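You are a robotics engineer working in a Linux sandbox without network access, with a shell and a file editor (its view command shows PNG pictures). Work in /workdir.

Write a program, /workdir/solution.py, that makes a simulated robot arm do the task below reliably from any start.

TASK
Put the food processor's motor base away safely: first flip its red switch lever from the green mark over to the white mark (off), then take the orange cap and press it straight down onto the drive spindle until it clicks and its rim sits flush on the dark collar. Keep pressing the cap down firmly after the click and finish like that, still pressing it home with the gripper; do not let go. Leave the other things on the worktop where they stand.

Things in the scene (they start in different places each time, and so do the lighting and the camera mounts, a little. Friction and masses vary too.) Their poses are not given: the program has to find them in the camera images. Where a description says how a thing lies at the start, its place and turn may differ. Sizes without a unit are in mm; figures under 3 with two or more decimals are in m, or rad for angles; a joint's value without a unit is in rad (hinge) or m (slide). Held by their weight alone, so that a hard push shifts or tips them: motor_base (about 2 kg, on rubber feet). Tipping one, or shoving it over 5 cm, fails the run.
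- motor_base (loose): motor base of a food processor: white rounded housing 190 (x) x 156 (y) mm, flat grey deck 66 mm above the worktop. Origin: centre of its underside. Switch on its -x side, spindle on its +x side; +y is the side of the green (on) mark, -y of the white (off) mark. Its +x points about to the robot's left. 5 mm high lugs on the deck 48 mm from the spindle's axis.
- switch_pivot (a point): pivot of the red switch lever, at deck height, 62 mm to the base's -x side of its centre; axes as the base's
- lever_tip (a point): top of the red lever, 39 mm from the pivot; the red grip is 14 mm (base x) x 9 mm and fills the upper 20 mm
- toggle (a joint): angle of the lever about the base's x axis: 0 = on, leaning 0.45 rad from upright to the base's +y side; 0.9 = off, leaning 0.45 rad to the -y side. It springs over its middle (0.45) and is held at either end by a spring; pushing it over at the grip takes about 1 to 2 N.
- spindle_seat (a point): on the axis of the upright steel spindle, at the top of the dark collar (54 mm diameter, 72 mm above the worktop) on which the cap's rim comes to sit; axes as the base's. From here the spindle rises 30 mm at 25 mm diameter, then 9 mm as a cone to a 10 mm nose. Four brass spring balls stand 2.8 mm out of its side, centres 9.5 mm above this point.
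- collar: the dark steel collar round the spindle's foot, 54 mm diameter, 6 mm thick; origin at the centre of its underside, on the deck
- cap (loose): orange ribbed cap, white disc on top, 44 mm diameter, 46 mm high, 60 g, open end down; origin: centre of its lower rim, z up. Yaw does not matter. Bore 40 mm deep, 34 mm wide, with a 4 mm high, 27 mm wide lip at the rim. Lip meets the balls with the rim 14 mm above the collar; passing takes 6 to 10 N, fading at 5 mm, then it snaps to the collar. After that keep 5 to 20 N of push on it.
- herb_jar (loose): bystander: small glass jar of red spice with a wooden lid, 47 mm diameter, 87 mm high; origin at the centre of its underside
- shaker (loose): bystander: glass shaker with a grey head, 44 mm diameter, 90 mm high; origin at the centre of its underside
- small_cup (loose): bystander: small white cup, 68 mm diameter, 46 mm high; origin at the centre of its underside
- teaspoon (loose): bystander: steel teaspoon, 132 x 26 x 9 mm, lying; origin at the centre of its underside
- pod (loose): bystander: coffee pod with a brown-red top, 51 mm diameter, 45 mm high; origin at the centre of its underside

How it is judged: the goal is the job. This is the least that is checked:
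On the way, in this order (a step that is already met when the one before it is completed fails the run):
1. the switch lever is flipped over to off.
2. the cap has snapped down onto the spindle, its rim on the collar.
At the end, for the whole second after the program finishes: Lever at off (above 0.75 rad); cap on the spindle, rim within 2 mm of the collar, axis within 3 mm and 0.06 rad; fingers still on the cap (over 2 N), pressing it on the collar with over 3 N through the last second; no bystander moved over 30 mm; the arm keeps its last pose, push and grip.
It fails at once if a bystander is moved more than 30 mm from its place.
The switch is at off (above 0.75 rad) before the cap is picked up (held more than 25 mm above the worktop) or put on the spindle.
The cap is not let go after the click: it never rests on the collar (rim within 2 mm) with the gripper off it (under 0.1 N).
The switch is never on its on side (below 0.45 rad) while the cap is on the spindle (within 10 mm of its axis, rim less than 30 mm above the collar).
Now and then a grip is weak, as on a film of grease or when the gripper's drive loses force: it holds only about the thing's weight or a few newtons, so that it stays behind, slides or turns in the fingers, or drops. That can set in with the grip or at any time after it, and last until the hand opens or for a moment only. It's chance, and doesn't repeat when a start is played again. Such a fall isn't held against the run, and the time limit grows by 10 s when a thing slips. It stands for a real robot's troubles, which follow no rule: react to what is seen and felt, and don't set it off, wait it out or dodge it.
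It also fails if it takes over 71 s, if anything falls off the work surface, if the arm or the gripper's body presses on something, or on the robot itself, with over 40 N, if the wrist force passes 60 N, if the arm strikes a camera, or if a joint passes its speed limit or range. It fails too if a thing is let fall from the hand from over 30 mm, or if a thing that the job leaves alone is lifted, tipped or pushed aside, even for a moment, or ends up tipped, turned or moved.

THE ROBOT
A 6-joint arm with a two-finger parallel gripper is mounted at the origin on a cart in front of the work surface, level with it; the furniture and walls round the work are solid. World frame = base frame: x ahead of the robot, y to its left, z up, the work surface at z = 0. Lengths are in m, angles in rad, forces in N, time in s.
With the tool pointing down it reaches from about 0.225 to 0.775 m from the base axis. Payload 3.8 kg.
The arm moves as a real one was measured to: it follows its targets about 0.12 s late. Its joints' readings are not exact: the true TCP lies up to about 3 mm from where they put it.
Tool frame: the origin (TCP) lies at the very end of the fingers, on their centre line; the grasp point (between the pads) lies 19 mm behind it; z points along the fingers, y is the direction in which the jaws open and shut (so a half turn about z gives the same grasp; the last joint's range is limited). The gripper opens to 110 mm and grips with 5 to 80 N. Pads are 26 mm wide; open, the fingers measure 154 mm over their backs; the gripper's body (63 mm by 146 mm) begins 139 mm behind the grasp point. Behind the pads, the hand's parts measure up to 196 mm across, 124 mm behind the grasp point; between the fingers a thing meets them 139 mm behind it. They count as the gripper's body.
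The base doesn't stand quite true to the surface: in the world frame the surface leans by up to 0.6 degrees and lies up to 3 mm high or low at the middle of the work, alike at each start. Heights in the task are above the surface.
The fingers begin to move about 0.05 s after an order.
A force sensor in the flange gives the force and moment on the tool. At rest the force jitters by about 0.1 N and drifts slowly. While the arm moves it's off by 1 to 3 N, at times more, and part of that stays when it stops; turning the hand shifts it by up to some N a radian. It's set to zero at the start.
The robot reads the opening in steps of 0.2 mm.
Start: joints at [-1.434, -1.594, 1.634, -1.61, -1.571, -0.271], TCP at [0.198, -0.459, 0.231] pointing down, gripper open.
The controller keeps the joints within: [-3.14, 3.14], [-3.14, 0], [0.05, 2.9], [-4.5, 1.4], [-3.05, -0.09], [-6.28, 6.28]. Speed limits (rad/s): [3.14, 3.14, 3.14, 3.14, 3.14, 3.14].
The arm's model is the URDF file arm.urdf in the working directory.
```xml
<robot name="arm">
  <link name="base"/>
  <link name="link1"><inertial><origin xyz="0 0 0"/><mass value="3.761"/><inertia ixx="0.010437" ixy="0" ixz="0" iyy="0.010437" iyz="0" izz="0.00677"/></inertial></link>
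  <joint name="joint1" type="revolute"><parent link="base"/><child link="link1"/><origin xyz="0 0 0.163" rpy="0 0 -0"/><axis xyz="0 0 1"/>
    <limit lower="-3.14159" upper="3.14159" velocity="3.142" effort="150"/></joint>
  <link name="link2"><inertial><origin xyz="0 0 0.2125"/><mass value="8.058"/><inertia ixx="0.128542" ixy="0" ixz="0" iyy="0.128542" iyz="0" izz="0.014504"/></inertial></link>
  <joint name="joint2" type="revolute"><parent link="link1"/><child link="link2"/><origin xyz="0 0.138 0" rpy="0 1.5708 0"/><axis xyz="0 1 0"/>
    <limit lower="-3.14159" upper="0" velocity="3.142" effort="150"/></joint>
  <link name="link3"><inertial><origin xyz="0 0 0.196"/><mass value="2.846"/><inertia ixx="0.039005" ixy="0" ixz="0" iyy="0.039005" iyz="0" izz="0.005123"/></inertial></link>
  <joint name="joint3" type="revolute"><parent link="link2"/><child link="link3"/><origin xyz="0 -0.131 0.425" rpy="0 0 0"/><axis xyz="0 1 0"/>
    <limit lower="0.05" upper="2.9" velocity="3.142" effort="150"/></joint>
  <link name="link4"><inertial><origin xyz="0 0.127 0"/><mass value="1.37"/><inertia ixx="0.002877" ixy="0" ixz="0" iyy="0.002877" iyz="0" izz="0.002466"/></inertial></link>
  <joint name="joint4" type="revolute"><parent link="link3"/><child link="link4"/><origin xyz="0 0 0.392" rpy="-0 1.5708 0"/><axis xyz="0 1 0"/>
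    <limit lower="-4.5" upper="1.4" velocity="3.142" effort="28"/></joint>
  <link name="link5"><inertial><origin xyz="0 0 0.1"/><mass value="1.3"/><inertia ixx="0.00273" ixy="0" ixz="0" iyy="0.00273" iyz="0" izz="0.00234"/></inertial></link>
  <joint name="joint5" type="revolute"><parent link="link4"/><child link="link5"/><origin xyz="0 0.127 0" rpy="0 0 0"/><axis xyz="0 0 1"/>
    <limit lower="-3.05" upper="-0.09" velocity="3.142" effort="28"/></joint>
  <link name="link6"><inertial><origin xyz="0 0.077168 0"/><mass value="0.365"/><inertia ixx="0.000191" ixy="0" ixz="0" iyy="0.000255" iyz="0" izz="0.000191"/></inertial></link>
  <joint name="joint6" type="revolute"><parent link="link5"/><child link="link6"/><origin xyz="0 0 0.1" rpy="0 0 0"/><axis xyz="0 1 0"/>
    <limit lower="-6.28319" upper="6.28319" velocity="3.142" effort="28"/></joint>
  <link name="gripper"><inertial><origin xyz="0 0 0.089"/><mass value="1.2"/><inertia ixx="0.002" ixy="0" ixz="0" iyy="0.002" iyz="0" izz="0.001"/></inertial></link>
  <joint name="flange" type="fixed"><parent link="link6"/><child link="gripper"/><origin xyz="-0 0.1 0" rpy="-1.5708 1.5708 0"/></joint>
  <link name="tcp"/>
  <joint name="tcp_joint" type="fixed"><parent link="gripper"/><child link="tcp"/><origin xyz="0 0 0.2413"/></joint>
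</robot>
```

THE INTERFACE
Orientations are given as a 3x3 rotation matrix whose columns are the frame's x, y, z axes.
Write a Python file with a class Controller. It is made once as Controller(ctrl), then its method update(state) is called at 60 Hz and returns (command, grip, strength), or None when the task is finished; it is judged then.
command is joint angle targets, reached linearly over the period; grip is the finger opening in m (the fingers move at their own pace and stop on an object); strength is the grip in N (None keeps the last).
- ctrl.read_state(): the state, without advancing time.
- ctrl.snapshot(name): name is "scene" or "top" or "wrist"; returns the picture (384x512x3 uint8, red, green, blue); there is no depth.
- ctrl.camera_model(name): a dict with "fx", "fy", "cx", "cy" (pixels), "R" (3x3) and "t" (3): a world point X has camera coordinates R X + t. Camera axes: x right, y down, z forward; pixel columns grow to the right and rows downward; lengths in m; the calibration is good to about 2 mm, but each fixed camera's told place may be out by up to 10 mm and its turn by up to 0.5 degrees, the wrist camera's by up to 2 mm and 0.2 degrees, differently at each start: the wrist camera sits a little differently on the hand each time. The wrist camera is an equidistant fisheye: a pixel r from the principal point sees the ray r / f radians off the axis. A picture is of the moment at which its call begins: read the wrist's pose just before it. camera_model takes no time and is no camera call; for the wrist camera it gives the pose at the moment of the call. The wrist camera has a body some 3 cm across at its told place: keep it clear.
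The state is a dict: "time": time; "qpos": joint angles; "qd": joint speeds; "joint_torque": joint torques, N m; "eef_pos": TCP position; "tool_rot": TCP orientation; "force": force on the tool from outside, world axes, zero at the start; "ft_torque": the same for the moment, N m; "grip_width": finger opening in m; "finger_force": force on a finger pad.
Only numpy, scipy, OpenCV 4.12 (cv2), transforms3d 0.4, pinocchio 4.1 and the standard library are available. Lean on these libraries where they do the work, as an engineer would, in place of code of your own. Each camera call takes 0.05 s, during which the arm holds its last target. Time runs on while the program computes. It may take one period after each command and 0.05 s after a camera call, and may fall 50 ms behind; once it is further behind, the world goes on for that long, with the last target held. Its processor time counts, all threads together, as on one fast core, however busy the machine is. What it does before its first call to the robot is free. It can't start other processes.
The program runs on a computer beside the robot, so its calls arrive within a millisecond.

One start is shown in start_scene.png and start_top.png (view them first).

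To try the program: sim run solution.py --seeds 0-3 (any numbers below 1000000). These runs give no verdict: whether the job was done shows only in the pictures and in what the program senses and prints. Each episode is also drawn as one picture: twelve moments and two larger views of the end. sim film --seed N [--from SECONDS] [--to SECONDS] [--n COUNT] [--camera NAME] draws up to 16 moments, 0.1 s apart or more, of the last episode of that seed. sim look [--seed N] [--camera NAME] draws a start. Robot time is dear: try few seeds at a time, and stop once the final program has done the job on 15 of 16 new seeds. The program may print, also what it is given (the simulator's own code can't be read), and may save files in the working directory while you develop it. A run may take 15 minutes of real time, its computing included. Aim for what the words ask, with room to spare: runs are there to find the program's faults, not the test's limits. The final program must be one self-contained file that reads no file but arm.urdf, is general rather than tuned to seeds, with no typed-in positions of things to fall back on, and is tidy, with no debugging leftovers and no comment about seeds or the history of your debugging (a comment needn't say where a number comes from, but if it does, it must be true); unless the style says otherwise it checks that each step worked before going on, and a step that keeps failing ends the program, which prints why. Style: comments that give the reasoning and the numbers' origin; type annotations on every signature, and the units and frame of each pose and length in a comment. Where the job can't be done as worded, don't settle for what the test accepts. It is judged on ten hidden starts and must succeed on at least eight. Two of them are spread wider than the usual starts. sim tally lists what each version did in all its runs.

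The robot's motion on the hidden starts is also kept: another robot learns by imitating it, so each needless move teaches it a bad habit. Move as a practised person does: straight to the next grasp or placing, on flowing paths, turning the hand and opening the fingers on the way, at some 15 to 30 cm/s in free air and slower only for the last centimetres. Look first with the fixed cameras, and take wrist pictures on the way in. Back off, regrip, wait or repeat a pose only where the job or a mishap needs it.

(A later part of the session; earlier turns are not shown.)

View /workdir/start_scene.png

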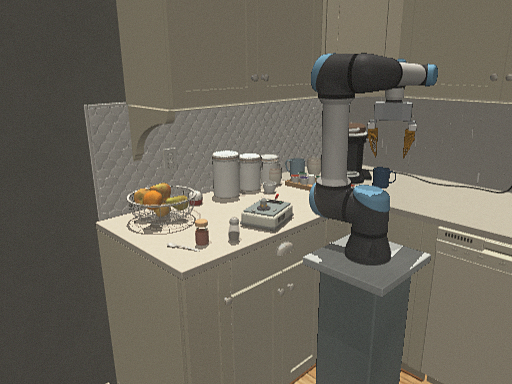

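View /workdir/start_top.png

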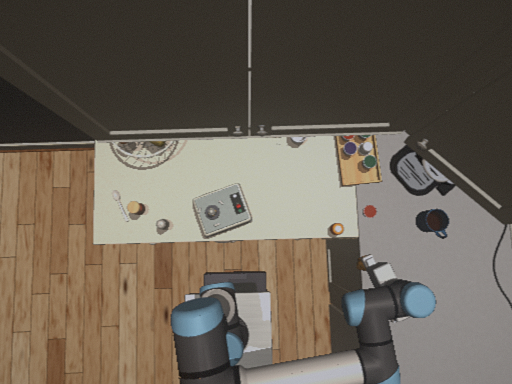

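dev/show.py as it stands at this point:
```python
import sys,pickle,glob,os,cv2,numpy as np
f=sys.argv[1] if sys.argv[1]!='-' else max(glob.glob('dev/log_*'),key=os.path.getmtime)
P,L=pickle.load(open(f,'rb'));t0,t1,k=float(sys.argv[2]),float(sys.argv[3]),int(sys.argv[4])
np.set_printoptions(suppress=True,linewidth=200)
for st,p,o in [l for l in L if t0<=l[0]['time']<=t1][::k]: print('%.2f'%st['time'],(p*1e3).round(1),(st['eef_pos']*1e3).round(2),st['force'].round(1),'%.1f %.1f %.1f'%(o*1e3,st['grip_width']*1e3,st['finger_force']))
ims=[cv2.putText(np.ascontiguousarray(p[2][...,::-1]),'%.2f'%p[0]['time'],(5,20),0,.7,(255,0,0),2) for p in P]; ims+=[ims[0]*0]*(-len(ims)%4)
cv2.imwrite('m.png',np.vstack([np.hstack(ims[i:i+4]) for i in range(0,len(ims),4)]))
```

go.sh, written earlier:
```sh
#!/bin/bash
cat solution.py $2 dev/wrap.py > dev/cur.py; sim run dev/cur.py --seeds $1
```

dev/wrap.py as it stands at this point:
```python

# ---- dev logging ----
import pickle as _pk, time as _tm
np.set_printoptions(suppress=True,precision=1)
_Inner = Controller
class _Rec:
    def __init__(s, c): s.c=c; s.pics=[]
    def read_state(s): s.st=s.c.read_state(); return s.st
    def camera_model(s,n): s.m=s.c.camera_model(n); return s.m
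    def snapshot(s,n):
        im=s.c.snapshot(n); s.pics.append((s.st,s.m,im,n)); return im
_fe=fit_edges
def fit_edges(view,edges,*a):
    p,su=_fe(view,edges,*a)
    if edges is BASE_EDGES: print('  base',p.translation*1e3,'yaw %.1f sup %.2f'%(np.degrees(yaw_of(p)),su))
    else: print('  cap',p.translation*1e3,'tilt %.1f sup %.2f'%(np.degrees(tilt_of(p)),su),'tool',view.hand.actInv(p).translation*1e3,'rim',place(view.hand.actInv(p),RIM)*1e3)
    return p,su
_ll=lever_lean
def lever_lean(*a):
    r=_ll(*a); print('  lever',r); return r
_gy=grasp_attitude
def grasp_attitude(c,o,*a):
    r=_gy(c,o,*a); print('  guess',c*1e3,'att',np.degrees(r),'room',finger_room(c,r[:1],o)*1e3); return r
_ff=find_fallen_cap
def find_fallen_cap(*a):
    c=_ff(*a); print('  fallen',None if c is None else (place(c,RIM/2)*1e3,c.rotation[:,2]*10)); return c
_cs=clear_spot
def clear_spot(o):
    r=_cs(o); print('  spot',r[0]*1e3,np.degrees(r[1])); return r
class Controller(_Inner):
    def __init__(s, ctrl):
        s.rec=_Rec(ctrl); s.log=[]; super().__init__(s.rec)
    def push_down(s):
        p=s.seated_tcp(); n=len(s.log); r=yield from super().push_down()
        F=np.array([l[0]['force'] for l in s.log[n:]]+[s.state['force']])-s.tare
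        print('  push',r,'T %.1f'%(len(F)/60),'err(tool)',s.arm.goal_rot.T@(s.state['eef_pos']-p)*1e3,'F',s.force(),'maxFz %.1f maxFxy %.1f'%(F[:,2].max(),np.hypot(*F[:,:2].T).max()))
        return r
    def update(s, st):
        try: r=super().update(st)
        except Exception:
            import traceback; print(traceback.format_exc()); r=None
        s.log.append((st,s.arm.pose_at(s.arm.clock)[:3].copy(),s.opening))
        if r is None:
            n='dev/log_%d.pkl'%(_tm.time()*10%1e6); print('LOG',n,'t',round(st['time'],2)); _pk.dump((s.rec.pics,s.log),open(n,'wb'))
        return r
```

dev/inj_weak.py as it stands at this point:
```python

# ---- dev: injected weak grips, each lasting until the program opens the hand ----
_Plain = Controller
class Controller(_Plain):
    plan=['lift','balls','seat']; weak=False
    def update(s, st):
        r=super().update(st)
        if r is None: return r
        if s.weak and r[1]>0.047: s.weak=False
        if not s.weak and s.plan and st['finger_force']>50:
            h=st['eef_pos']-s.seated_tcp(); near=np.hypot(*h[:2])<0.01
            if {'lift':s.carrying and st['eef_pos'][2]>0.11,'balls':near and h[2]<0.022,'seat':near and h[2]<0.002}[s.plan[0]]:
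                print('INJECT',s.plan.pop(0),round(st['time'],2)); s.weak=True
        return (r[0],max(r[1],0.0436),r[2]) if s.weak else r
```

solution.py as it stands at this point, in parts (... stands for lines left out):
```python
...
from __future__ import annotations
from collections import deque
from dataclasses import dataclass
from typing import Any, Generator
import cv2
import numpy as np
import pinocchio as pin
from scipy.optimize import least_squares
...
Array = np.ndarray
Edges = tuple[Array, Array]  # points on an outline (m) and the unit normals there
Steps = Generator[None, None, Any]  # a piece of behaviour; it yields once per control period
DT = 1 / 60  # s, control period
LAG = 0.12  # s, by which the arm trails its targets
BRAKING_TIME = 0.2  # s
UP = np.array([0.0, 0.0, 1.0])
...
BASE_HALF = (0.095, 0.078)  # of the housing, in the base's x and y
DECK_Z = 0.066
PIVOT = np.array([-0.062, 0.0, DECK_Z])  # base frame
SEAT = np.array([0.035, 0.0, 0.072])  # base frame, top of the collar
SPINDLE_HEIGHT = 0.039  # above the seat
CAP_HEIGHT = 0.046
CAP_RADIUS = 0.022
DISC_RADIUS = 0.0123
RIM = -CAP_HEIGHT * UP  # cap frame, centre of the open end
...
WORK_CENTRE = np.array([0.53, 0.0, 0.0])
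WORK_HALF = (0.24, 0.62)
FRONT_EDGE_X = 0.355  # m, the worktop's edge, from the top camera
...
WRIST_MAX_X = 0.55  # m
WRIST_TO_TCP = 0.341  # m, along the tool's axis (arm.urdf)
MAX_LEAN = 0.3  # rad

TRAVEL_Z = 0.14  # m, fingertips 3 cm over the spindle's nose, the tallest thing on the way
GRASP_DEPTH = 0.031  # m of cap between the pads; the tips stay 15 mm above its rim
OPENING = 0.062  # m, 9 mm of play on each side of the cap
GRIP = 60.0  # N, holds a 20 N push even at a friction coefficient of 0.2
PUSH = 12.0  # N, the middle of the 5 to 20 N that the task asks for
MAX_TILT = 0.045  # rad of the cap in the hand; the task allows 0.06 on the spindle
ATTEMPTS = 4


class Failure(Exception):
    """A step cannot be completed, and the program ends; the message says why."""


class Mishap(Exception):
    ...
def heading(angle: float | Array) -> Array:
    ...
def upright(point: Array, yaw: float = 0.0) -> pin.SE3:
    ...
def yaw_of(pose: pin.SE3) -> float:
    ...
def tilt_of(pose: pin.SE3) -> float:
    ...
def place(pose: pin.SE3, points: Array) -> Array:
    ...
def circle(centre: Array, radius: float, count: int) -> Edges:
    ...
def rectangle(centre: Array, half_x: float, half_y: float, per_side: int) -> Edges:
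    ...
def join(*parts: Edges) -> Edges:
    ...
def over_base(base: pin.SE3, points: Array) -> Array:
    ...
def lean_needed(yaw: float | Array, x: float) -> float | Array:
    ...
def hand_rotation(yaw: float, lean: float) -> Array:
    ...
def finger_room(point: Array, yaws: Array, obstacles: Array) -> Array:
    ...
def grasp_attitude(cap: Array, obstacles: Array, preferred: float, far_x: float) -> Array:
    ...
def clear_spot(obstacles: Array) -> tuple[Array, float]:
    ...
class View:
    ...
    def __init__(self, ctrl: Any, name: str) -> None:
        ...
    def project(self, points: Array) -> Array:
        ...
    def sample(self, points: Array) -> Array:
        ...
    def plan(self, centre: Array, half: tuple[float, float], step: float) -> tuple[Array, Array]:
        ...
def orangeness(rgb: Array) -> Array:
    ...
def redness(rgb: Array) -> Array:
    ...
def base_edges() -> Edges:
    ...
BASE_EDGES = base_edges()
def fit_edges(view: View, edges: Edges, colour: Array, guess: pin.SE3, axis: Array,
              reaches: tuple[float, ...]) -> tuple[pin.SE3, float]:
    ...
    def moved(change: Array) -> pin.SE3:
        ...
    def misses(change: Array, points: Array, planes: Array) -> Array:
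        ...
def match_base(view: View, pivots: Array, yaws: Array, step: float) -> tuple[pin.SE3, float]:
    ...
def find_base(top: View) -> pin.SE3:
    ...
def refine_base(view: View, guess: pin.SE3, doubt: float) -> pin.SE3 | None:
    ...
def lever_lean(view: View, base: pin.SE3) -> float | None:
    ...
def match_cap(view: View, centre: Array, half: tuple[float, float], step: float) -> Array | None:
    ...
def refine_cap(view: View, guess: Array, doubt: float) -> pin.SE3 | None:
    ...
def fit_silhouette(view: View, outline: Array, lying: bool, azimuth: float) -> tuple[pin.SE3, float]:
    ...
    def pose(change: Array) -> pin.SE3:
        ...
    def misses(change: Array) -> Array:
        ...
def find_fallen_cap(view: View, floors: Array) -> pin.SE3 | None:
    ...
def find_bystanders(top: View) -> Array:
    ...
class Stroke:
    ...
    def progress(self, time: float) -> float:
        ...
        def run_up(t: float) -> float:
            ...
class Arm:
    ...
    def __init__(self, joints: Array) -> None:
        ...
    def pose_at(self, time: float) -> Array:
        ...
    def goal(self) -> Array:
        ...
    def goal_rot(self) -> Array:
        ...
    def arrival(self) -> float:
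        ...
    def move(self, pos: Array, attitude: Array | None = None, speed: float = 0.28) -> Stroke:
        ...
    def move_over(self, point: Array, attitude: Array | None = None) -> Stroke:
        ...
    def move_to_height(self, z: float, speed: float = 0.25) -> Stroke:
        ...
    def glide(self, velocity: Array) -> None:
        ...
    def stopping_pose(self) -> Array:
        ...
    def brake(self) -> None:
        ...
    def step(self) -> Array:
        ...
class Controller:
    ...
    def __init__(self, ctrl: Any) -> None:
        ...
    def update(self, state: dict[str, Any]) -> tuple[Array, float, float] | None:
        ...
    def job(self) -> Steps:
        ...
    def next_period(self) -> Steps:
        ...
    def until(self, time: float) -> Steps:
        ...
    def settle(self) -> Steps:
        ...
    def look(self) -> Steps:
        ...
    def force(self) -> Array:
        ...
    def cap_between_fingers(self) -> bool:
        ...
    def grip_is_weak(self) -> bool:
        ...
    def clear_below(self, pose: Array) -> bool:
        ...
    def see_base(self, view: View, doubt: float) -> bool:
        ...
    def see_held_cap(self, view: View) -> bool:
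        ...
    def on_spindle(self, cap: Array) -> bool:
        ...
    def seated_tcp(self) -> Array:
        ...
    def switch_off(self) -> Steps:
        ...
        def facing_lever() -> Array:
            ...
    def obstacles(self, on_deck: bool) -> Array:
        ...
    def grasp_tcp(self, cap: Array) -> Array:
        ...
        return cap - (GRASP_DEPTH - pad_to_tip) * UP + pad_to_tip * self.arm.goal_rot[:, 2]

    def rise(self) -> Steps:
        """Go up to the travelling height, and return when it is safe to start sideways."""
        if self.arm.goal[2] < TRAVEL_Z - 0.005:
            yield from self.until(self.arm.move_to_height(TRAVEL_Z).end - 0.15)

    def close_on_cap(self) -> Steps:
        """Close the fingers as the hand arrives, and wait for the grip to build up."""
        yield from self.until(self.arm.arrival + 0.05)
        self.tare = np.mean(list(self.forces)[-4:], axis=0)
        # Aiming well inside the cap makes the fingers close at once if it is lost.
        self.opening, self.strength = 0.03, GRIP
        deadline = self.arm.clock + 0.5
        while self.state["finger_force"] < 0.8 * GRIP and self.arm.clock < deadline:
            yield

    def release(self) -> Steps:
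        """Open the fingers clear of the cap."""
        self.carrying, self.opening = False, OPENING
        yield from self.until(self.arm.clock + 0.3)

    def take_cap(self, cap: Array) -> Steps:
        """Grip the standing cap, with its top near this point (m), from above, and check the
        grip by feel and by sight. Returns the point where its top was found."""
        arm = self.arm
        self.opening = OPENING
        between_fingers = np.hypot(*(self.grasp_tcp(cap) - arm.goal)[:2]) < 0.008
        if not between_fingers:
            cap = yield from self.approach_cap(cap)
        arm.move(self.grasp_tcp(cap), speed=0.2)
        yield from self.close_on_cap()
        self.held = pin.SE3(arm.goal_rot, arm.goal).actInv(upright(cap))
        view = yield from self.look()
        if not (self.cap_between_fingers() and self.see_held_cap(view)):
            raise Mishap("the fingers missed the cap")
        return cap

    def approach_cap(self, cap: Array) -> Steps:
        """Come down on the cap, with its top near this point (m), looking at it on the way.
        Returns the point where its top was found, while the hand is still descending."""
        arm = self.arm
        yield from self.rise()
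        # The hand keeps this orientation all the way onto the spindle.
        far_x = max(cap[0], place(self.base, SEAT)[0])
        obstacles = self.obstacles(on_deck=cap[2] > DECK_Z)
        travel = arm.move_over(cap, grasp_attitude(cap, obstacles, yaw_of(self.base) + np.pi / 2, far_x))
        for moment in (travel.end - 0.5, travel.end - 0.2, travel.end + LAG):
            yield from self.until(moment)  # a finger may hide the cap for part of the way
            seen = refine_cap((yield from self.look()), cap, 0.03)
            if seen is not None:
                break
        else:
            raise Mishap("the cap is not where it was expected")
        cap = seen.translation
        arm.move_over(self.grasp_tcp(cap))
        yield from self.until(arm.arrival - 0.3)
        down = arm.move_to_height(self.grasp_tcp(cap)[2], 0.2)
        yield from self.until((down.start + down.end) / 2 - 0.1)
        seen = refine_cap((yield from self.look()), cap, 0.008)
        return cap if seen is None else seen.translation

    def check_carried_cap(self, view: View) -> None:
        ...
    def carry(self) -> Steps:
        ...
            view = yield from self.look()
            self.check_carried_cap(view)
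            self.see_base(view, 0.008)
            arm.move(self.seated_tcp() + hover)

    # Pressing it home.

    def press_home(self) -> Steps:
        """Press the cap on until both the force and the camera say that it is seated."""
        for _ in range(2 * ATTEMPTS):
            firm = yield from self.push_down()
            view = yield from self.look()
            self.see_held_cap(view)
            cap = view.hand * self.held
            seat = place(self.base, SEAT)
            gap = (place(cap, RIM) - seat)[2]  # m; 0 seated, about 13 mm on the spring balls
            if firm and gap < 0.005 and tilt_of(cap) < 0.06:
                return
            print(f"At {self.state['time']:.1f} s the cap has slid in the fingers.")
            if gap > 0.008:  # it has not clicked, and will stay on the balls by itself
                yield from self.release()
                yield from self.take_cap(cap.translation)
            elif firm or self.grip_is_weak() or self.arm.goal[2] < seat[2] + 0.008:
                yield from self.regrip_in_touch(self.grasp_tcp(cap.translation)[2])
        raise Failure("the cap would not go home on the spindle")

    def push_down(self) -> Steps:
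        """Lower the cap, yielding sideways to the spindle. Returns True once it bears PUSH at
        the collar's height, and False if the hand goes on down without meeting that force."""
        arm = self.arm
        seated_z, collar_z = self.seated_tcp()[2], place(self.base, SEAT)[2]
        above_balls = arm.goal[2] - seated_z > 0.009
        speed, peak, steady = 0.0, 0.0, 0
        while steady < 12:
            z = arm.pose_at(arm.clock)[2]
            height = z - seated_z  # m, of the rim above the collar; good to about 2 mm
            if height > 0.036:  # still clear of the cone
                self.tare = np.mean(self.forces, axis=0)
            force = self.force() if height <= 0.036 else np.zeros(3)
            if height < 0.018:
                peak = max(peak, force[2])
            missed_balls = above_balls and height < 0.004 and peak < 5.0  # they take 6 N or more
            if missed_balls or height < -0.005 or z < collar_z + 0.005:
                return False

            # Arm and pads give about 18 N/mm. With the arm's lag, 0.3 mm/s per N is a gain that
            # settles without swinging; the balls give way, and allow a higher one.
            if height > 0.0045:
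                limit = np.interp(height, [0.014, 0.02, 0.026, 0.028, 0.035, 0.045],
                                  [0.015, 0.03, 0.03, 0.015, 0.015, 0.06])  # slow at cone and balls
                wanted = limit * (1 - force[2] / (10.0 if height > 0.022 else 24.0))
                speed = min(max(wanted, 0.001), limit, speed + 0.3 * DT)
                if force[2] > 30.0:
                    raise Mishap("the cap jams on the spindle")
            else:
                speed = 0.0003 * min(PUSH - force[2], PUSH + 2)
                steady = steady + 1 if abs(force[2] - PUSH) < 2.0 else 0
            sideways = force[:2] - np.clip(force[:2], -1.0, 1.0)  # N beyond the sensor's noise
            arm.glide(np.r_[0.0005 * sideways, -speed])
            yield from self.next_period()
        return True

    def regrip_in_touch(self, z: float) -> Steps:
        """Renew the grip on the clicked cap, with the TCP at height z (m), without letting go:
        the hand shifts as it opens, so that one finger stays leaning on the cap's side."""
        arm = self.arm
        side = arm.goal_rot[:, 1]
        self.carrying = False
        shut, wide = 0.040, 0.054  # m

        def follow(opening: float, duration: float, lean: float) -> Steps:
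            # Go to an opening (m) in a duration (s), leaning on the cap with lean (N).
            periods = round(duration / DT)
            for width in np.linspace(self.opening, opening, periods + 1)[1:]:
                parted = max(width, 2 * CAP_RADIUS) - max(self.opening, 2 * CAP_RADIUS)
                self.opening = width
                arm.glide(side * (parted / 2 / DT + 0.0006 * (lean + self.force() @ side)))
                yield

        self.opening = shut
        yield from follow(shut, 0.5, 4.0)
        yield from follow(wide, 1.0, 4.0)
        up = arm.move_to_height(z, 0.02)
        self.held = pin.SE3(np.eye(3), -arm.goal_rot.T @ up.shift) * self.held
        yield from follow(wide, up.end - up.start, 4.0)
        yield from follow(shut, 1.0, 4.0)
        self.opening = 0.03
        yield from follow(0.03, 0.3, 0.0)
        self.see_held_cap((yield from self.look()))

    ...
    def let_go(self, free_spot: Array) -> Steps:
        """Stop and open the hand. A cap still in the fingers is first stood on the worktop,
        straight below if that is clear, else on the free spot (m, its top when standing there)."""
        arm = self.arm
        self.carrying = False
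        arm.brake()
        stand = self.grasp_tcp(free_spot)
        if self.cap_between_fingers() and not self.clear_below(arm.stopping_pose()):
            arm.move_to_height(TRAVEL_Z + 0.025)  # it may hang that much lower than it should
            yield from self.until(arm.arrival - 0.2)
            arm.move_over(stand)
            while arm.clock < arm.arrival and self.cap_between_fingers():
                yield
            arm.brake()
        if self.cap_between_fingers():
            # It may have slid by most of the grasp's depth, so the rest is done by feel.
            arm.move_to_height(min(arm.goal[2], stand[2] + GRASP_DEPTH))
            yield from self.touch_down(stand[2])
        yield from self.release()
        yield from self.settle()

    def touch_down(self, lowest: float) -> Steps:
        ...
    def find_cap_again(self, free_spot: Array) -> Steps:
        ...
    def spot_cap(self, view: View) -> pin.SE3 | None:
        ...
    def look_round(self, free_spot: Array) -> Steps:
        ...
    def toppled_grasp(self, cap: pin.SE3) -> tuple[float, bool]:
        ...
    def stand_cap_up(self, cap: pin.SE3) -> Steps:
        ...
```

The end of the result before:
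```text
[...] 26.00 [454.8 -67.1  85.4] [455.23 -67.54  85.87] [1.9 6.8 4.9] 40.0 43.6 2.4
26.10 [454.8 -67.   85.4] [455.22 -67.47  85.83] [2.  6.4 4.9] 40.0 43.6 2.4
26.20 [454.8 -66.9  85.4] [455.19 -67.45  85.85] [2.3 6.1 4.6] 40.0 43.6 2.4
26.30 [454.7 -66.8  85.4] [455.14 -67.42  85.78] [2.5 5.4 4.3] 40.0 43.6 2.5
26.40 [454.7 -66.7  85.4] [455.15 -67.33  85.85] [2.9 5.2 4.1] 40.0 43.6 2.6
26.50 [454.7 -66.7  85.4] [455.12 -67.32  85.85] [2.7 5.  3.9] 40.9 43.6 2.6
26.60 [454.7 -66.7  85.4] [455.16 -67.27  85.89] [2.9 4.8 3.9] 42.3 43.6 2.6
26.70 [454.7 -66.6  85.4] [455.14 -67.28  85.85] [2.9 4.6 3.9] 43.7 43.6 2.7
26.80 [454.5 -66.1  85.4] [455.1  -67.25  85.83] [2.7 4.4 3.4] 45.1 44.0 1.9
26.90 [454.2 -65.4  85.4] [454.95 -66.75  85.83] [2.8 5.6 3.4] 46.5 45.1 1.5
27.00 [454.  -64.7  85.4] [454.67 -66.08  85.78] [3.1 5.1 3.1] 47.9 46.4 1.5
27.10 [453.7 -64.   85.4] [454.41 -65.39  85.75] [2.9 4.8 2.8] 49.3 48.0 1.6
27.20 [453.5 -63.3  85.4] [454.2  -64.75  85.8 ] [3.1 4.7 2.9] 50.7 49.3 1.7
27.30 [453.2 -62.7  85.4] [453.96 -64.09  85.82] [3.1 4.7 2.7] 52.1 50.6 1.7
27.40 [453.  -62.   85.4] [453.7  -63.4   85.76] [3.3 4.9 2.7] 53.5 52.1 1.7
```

```bash
cd /workdir; python3 - <<'E'
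s=open('solution.py').read()
def rep(a,b):
    global s
    assert s.count(a)==1,a
    s=s.replace(a,b)
rep("-arm.goal_rot.T @ up.shift)","-arm.goal_rot.T @ up.shift[:3])")
a=s.index('    def press_home(');b=s.index('    def regrip_in_touch(')
s=s[:a]+'''    def press_home(self) -> Steps:
        """Press the cap on until both the force and the camera say that it is seated."""
        self.carrying = True
        # It is checked once more just above the balls, while it may still be let go.
        firm = yield from self.push_down(stop=0.020)
        for _ in range(ATTEMPTS):
            view = yield from self.look()
            self.see_held_cap(view)
            cap = view.hand * self.held
            gap = (place(cap, RIM) - place(self.base, SEAT))[2]  # m; about 13 mm on the balls
            straight = tilt_of(cap) < MAX_TILT
            if firm and straight and gap < 0.005:
                return
            pushed_up = -self.held.translation[2] > GRASP_DEPTH + 0.008
            if pushed_up or not straight or self.grip_is_weak():
                if gap > 0.008:  # it has not clicked
                    raise Mishap("the grip gave way on the spindle")
                print(f"At {self.state['time']:.1f} s the grip gave way after the click.")
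                yield from self.regrip_in_touch(self.grasp_tcp(cap.translation)[2])
            firm = yield from self.push_down(stop=-0.005)
        raise Failure("the cap would not go home on the spindle")

    def push_down(self, stop: float) -> Steps:
        """Lower the cap, yielding sideways to the spindle. Returns True once it bears PUSH at
        the collar's height. Returns False if the grip gives way, or if the rim, supposing that
        it keeps its place in the hand, gets down to stop (m above the collar)."""
        arm = self.arm
        seated_z, collar_z = self.seated_tcp()[2], place(self.base, SEAT)[2]
        above_balls = arm.goal[2] - seated_z > 0.012
        speed, peak = 0.0, 0.0  # m/s, N
        steady = weak = 0  # periods in a row
        while steady < 10:
            z = arm.pose_at(arm.clock)[2]
            height = z - seated_z  # m, of the rim above the collar; good to about 2 mm
            if height > 0.036:  # still clear of the cone
                self.tare = np.mean(self.forces, axis=0)
            force = self.force() if height <= 0.036 else np.zeros(3)
            if height < 0.018:
                peak = max(peak, force[2])
                weak = weak + 1 if self.grip_is_weak() else 0
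            missed_balls = above_balls and height < 0.004 and peak < 5.0  # they take 6 N or more
            if missed_balls or weak > 10 or height < stop or z < collar_z + 0.004:
                return False

            if height > 0.004:
                # Slow where the cone and the balls are met, and slower as they resist. The
                # cone should take next to no force, the balls up to 10 N.
                limit = np.interp(height, [0.014, 0.018, 0.026, 0.028, 0.034, 0.044],
                                  [0.018, 0.03, 0.03, 0.018, 0.018, 0.07])  # m/s
                wanted = limit * (1 - force[2] / (10.0 if height > 0.022 else 24.0))
                speed = min(max(wanted, 0.001), limit, speed + 0.5 * DT)
                if force[2] > 30.0:
                    raise Mishap("the cap jams on the spindle")
            else:
                # Arm and pads were measured to give way by 1 mm for 15 to 20 N. With the arm's
                # lag, 0.3 mm/s per N is about the highest gain that settles without swinging.
                speed = 0.0003 * (PUSH - force[2])
                steady = steady + 1 if abs(force[2] - PUSH) < 2.0 else 0
            sideways = force[:2] - np.clip(force[:2], -1.0, 1.0)  # N beyond the sensor's noise
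            arm.glide(np.r_[0.0005 * sideways, -speed])
            yield from self.next_period()
        return True

'''+s[b:]
a=s.index('    def close_on_cap(');b=s.index('    def release(')
s=s[:a]+'''    def close_on_cap(self, strength: float = GRIP) -> Steps:
        """Close the fingers as the hand arrives, and wait for the grip (N) to build up."""
        yield from self.until(self.arm.arrival + 0.05)
        if self.opening > 2 * CAP_RADIUS:
            self.tare = np.mean(list(self.forces)[-4:], axis=0)
        # Aiming well inside the cap makes the fingers close at once if it is lost.
        self.opening, self.strength = 0.03, strength
        deadline = self.arm.clock + 0.5
        while self.state["finger_force"] < 0.8 * strength and self.arm.clock < deadline:
            yield

'''+s[b:]
rep('''        arm.move(self.grasp_tcp(cap), speed=0.2)
        yield from self.close_on_cap()
''','''        if self.on_spindle(cap):
            yield from self.straighten_cap(cap)
        else:
            arm.move(self.grasp_tcp(cap), speed=0.2)
        yield from self.close_on_cap()
''')
rep('''    def approach_cap(''','''    def straighten_cap(self, cap: Array) -> Steps:
        """Loose on the spindle, the cap (m, its top) flops by about 0.1 rad. Closing round the
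        spindle's axis rights it across the jaws; along them it is drawn upright in a light grip."""
        arm = self.arm
        cap = np.r_[place(self.base, SEAT)[:2], cap[2]]
        arm.move(self.grasp_tcp(cap), speed=0.2)
        yield from self.close_on_cap(5.0)
        for _ in range(3):
            seen = refine_cap((yield from self.look()), cap, 0.012)
            if seen is None or tilt_of(seen) < MAX_TILT / 2:
                return
            pad_height = CAP_HEIGHT - GRASP_DEPTH / 2  # m, above the lip that it pivots on
            arm.move_over(arm.goal - pad_height * seen.rotation[:, 2])
            yield from self.settle()

    def approach_cap(''')
rep('''        between_fingers = np.hypot(*(self.grasp_tcp(cap) - arm.goal)[:2]) < 0.008
''','''        between_fingers = np.hypot(*(self.grasp_tcp(cap) - arm.goal)[:2]) < 0.012
''')
rep('''        """Stop and open the hand. A cap still in the fingers is first stood on the worktop,
        straight below if that is clear, else on the free spot (m, its top when standing there)."""
        arm = self.arm
        self.carrying = False
        arm.brake()
        stand = self.grasp_tcp(free_spot)
        if self.cap_between_fingers() and not self.clear_below(arm.stopping_pose()):
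''','''        """Stop and open the hand. A cap that would fall is first stood on the worktop: straight
        below if that is clear, else on the free spot (m, its top when standing there)."""
        arm = self.arm
        self.carrying = False
        arm.brake()
        aloft = not self.on_spindle(arm.goal + arm.goal_rot @ self.held.translation)
        stand = self.grasp_tcp(free_spot)
        if aloft and self.cap_between_fingers() and not self.clear_below(arm.stopping_pose()):
''')
rep('''        if self.cap_between_fingers():
            # It may''','''        if aloft and self.cap_between_fingers():
            # It may''')
rep("ATTEMPTS = 4","ATTEMPTS = 5")
rep('''        yield from self.until(self.arm.clock + 0.3)

''','''        yield from self.until(self.arm.clock + 0.3)

''')
open('solution.py','w').write(s)
E
sed -i "s/def push_down(s):/def push_down(s,stop):/; s/super().push_down()/super().push_down(stop)/" dev/wrap.py
sed -i "s/plan=\['lift','balls','seat'\]/plan=['balls','seat']/" dev/inj_weak.py
dev/go.sh 3 dev/inj_weak.py; python3 dev/show.py - 8.5 99 8 | cut -c1-100; wc -l solution.py
```

```text
seed 3: ran (16.92 s, 0.09 s of it while the program computed)
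  peaks (forces smoothed over 0.04 s; joint_speed as a share of its limit): {'wrist_N': 11.8, 'joint_speed': 0.25}
  printed:
      base [437.7 -30.1   0.8] yaw 95.0 sup 0.82
      base [438.6 -31.5   1.3] yaw 94.9 sup 0.96
      lever -0.375
      guess [ 508.9 -330.4   47.3] att [185.   0.] room [145.6]
      cap [ 513.7 -330.9   49.4] tilt 0.3 sup 1.00 tool [-26.3 -98.9  90.8] rim [-26.2 -99.1 136.8]
      cap [ 510.8 -331.6   46.5] tilt 0.6 sup 1.00 tool [ 2.9 -0.5 68.4] rim [  2.4  -0.5 114.4]
      cap [ 510.4 -330.9   48.1] tilt 0.7 sup 1.00 tool [  0.4   0.7 -32.5] rim [-0.1  0.8 13.5]
      cap [ 510.4 -331.    96.9] tilt 0.7 sup 1.00 tool [  0.4   0.7 -32.5] rim [-0.2  0.7 13.5]
      cap [ 463.7 -122.9  173.3] tilt 0.8 sup 1.00 tool [  0.4   0.7 -32.5] rim [-0.2  0.7 13.5]
      base [437.6 -32.2  -0.1] yaw 94.6 sup 0.66
      cap [436.7  -7.7 172.1] tilt 0.9 sup 1.00 tool [  0.4   0.7 -32.6] rim [-0.4  0.7 13.4]
      base [439.7 -32.5   1.4] yaw 94.7 sup 0.68
      push False T 1.1 err(tool) [  0.    0.  -23.2] F [ 0.4  0.4 -0.6] maxFz 0.7 maxFxy 1.7
      cap [436.1   2.3 142.1] tilt 1.0 sup 1.00 tool [  0.4   0.7 -32.7] rim [-0.4  0.8 13.3]
    INJECT balls 8.84
      push False T 0.3 err(tool) [ -0.    0.  -16.1] F [ 0.5  0.5 -0.6] maxFz -0.1 maxFxy 1.1
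      cap [436.    2.3 134.8] tilt 1.0 sup 1.00 tool [  0.4   0.7 -32.4] rim [-0.4  0.7 13.6]
    At 9.1 s the grip gave way on the spindle.
      cap [435.8   2.4 132.3] tilt 0.8 sup 1.00 tool [  0.7   0.8 -31.8] rim [ 0.   0.9 14.2]
      lever -0.425
      cap [435.8   3.  132.3] tilt 0.8 sup 1.00 tool [  1.    0.8 -31. ] rim [ 0.3  0.8 15. ]
      cap [435.9   2.9 132.4] tilt 0.7 sup 1.00 tool [  0.9   0.7 -31.1] rim [ 0.3  0.8 14.9]
      push False T 0.0 err(tool) [  0.3   0.7 -13. ] F [ 0.2 -0.7  0.7] maxFz 0.6 maxFxy 0.7
      cap [435.8   2.9 132.3] tilt 0.8 sup 1.00 tool [  1.    0.8 -31. ] rim [ 0.4  0.8 15. ]
    INJECT seat 11.54
      push False T 1.4 err(tool) [ 0.5  0.6 -1. ] F [ 0.1 -0.1 -1. ] maxFz 8.1 maxFxy 2.9
      cap [435.7   2.8 120.2] tilt 0.7 sup 1.00 tool [  1.    0.7 -30.8] rim [ 0.4  0.8 15.2]
    At 11.8 s the grip gave way after the click.
      cap [435.6   4.5 119.8] tilt 0.8 sup 1.00 tool [  1.1   1.1 -30.5] rim [ 0.5  1.1 15.5]
      push True T 0.6 err(tool) [ 0.3  2.1 -0. ] F [-2.3 -0.4 11.4] maxFz 11.5 maxFxy 2.8
      cap [435.8   4.3 119.5] tilt 0.7 sup 1.00 tool [  1.    1.  -30.6] rim [ 0.5  1.1 15.4]
    Done: the switch is off and the cap is pressed home.
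    LOG dev/log_231951.pkl t 15.57
seed 3 drawn, picture: /workdir/pics/film_11_3.png
1 run
8.51 [436.5   1.6 113.5] [436.45   1.63 115.96] [-1.9 -0.2 -0.9] 30.0 41.4 60.0
8.64 [436.5   1.6 109.6] [436.52   1.62 113.22] [-2.4  0.5 -0.8] 30.0 41.4 60.0
8.78 [436.5   1.6 106.5] [436.49   1.62 109.46] [-2.4  0.7 -0.9] 30.0 41.4 60.0
8.96 [436.5   1.6 102.9] [436.51   1.62 106.01] [-1.5  0.2 -0.7] 30.0 43.1 5.1
9.09 [436.5   1.6 100.4] [436.48   1.61 102.86] [-1.9  0.4 -0.9] 30.0 43.6 2.2
9.28 [436.5   1.6 100.4] [436.49   1.6  100.58] [-2.5 -0.1 -0.3] 62.0 55.2 0.0
9.41 [436.5   1.6 100.4] [436.51   1.58 100.45] [-2.3  0.4 -0.3] 62.0 61.6 0.0
9.54 [436.5   1.6 100.4] [436.51   1.6  100.43] [-2.4  0.1 -0.4] 62.0 62.0 0.0
9.72 [436.6   1.7 100.5] [436.53   1.61 100.44] [-2.4  0.1 -0. ] 62.0 62.0 0.0
9.86 [436.8   2.3 101.2] [436.62   1.75 100.68] [-2.6  0.  -0.2] 62.0 62.0 0.0
9.99 [436.8   2.4 101.3] [436.83   2.21 101.17] [-2.3  0.  -0.5] 62.0 62.0 0.0
10.12 [436.8   2.4 101.3] [436.83   2.36 101.28] [-2.2  0.2 -0.1] 30.0 47.7 0.0
10.36 [436.8   2.4 101.1] [436.88   2.26 101.33] [-2.1 -0.8  0.4] 30.0 41.1 60.0
10.54 [436.8   2.4  98.9] [437.     2.26 100.9 ] [-2.7 -0.5  4.2] 30.0 41.1 60.0
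10.68 [436.8   2.4  97.1] [437.18   2.17  99.29] [-3.3 -0.9  5.9] 30.0 41.1 60.0
10.81 [436.8   2.4  95.4] [437.09   2.06  97.48] [-4.5 -1.2  7.4] 30.0 41.1 60.0
10.94 [436.8   2.3  93.5] [436.94   2.    95.62] [-2.9 -2.2  4.1] 30.0 41.1 60.0
11.07 [436.8   2.2  92. ] [436.82   1.98  93.55] [-1.4 -1.9 -2.6] 30.0 41.1 60.0
11.21 [436.8   2.2  91.4] [436.73   1.99  92.02] [-0.9 -1.5 -2.9] 30.0 41.1 60.0
11.34 [436.8   2.1  90.8] [436.67   2.07  91.26] [-1.6 -1.1 -3.4] 30.0 41.1 60.0
11.47 [436.8   2.1  90.2] [436.66   2.01  90.64] [-1.9 -0.9 -3.4] 30.0 41.1 60.0
11.61 [436.8   2.1  89.6] [436.71   2.01  90.05] [-1.8 -0.9 -2.1] 30.0 42.0 18.2
11.74 [436.8   2.1  89.1] [436.73   2.09  89.58] [-2.1  0.1 -1.4] 30.0 43.6 2.4
11.93 [436.8   2.4  89. ] [436.75   2.18  89.05] [-2.1  0.1 -1.1] 40.0 43.6 2.1
12.06 [436.7   2.7  89. ] [436.74   2.39  88.99] [-2.2  0.1 -1. ] 40.0 43.6 2.1
12.19 [436.7   3.   89. ] [436.7    2.71  88.97] [-2.1 -0.1 -1.1] 40.0 43.6 2.1
12.32 [436.7   3.3  89. ] [436.67   2.93  88.98] [-1.8 -1.1 -1.6] 40.0 43.6 2.1
12.46 [436.7   3.5  89. ] [436.69   3.09  89.  ] [-1.9 -2.1 -1.8] 41.9 43.6 2.2
12.59 [436.7   3.6  89. ] [436.66   3.25  88.99] [-2.1 -1.9 -2. ] 43.7 43.6 2.3
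12.72 [436.6   4.6  89. ] [436.66   3.54  89.03] [-2.  -1.4 -0.4] 45.6 44.2 0.9
12.86 [436.5   5.7  89. ] [436.61   4.4   89.05] [-2.2 -1.6 -0.6] 47.5 46.0 0.9
12.99 [436.4   6.8  89. ] [436.55   5.47  89.09] [-1.9 -2.  -0.6] 49.3 48.0 1.1
13.12 [436.3   7.9  89. ] [436.43   6.47  89.09] [-2.3 -2.9 -0.2] 51.2 49.7 1.3
13.26 [436.2   8.9  89. ] [436.35   7.49  89.1 ] [-2.3 -3.3 -0.8] 53.1 51.7 1.5
13.39 [436.2   9.4  89. ] [436.29   8.48  89.13] [-1.9 -3.2 -0.7] 54.0 53.5 1.6
13.53 [436.2   9.5  89.2] [436.26   8.91  89.15] [-1.6 -3.8 -0.5] 54.0 53.9 1.9
13.66 [436.2   9.2  89.2] [436.24   8.97  89.27] [-1.7 -3.6 -0.6] 53.5 54.1 1.9
13.79 [436.3   8.3  89.2] [436.29   8.57  89.31] [-1.9 -4.4 -0. ] 51.7 53.2 2.2
13.93 [436.3   7.3  89.2] [436.39   7.68  89.35] [-1.7 -4.2 -0.6] 49.8 51.3 2.2
14.06 [436.4   6.4  89.2] [436.44   6.73  89.33] [-2.6 -4.   0. ] 47.9 49.5 2.2
14.19 [436.5   5.4  89.2] [436.46   5.77  89.26] [-1.9 -3.9 -0.3] 46.1 47.5 2.2
14.32 [436.6   4.5  89.2] [436.57   4.88  89.28] [-2.  -3.9 -0.4] 44.2 45.8 2.2
14.46 [436.6   4.4  89.2] [436.68   4.    89.36] [-1.9 -4.6 -0.3] 42.3 43.8 2.7
14.59 [436.6   4.3  89.2] [436.68   3.71  89.31] [-1.9 -4.8 -0.8] 40.5 42.2 19.5
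14.72 [436.6   4.   89.2] [436.69   3.65  89.28] [-1.9 -4.4 -1.1] 30.0 41.4 60.0
14.86 [436.7   3.7  89.2] [436.71   3.53  89.28] [-1.8 -3.2 -0.8] 30.0 41.4 60.0
15.04 [436.7   3.6  89. ] [436.69   3.41  89.25] [-2.3 -1.6 -0.4] 30.0 41.4 60.0
15.18 [436.7   3.6  88.6] [436.78   3.37  89.12] [-3.2 -1.   3.6] 30.0 41.4 60.0
15.31 [436.6   3.6  88.3] [436.93   3.33  89.01] [-4.5 -0.6  8.2] 30.0 41.4 60.0
15.44 [436.5   3.6  88.3] [436.97   3.34  88.92] [-5.  -0.7 10.4] 30.0 41.4 60.0
15.57 [436.4   3.6  88.2] [436.94   3.36  88.91] [-4.6 -0.4 10.9] 30.0 41.4 60.0
1046 solution.py
```

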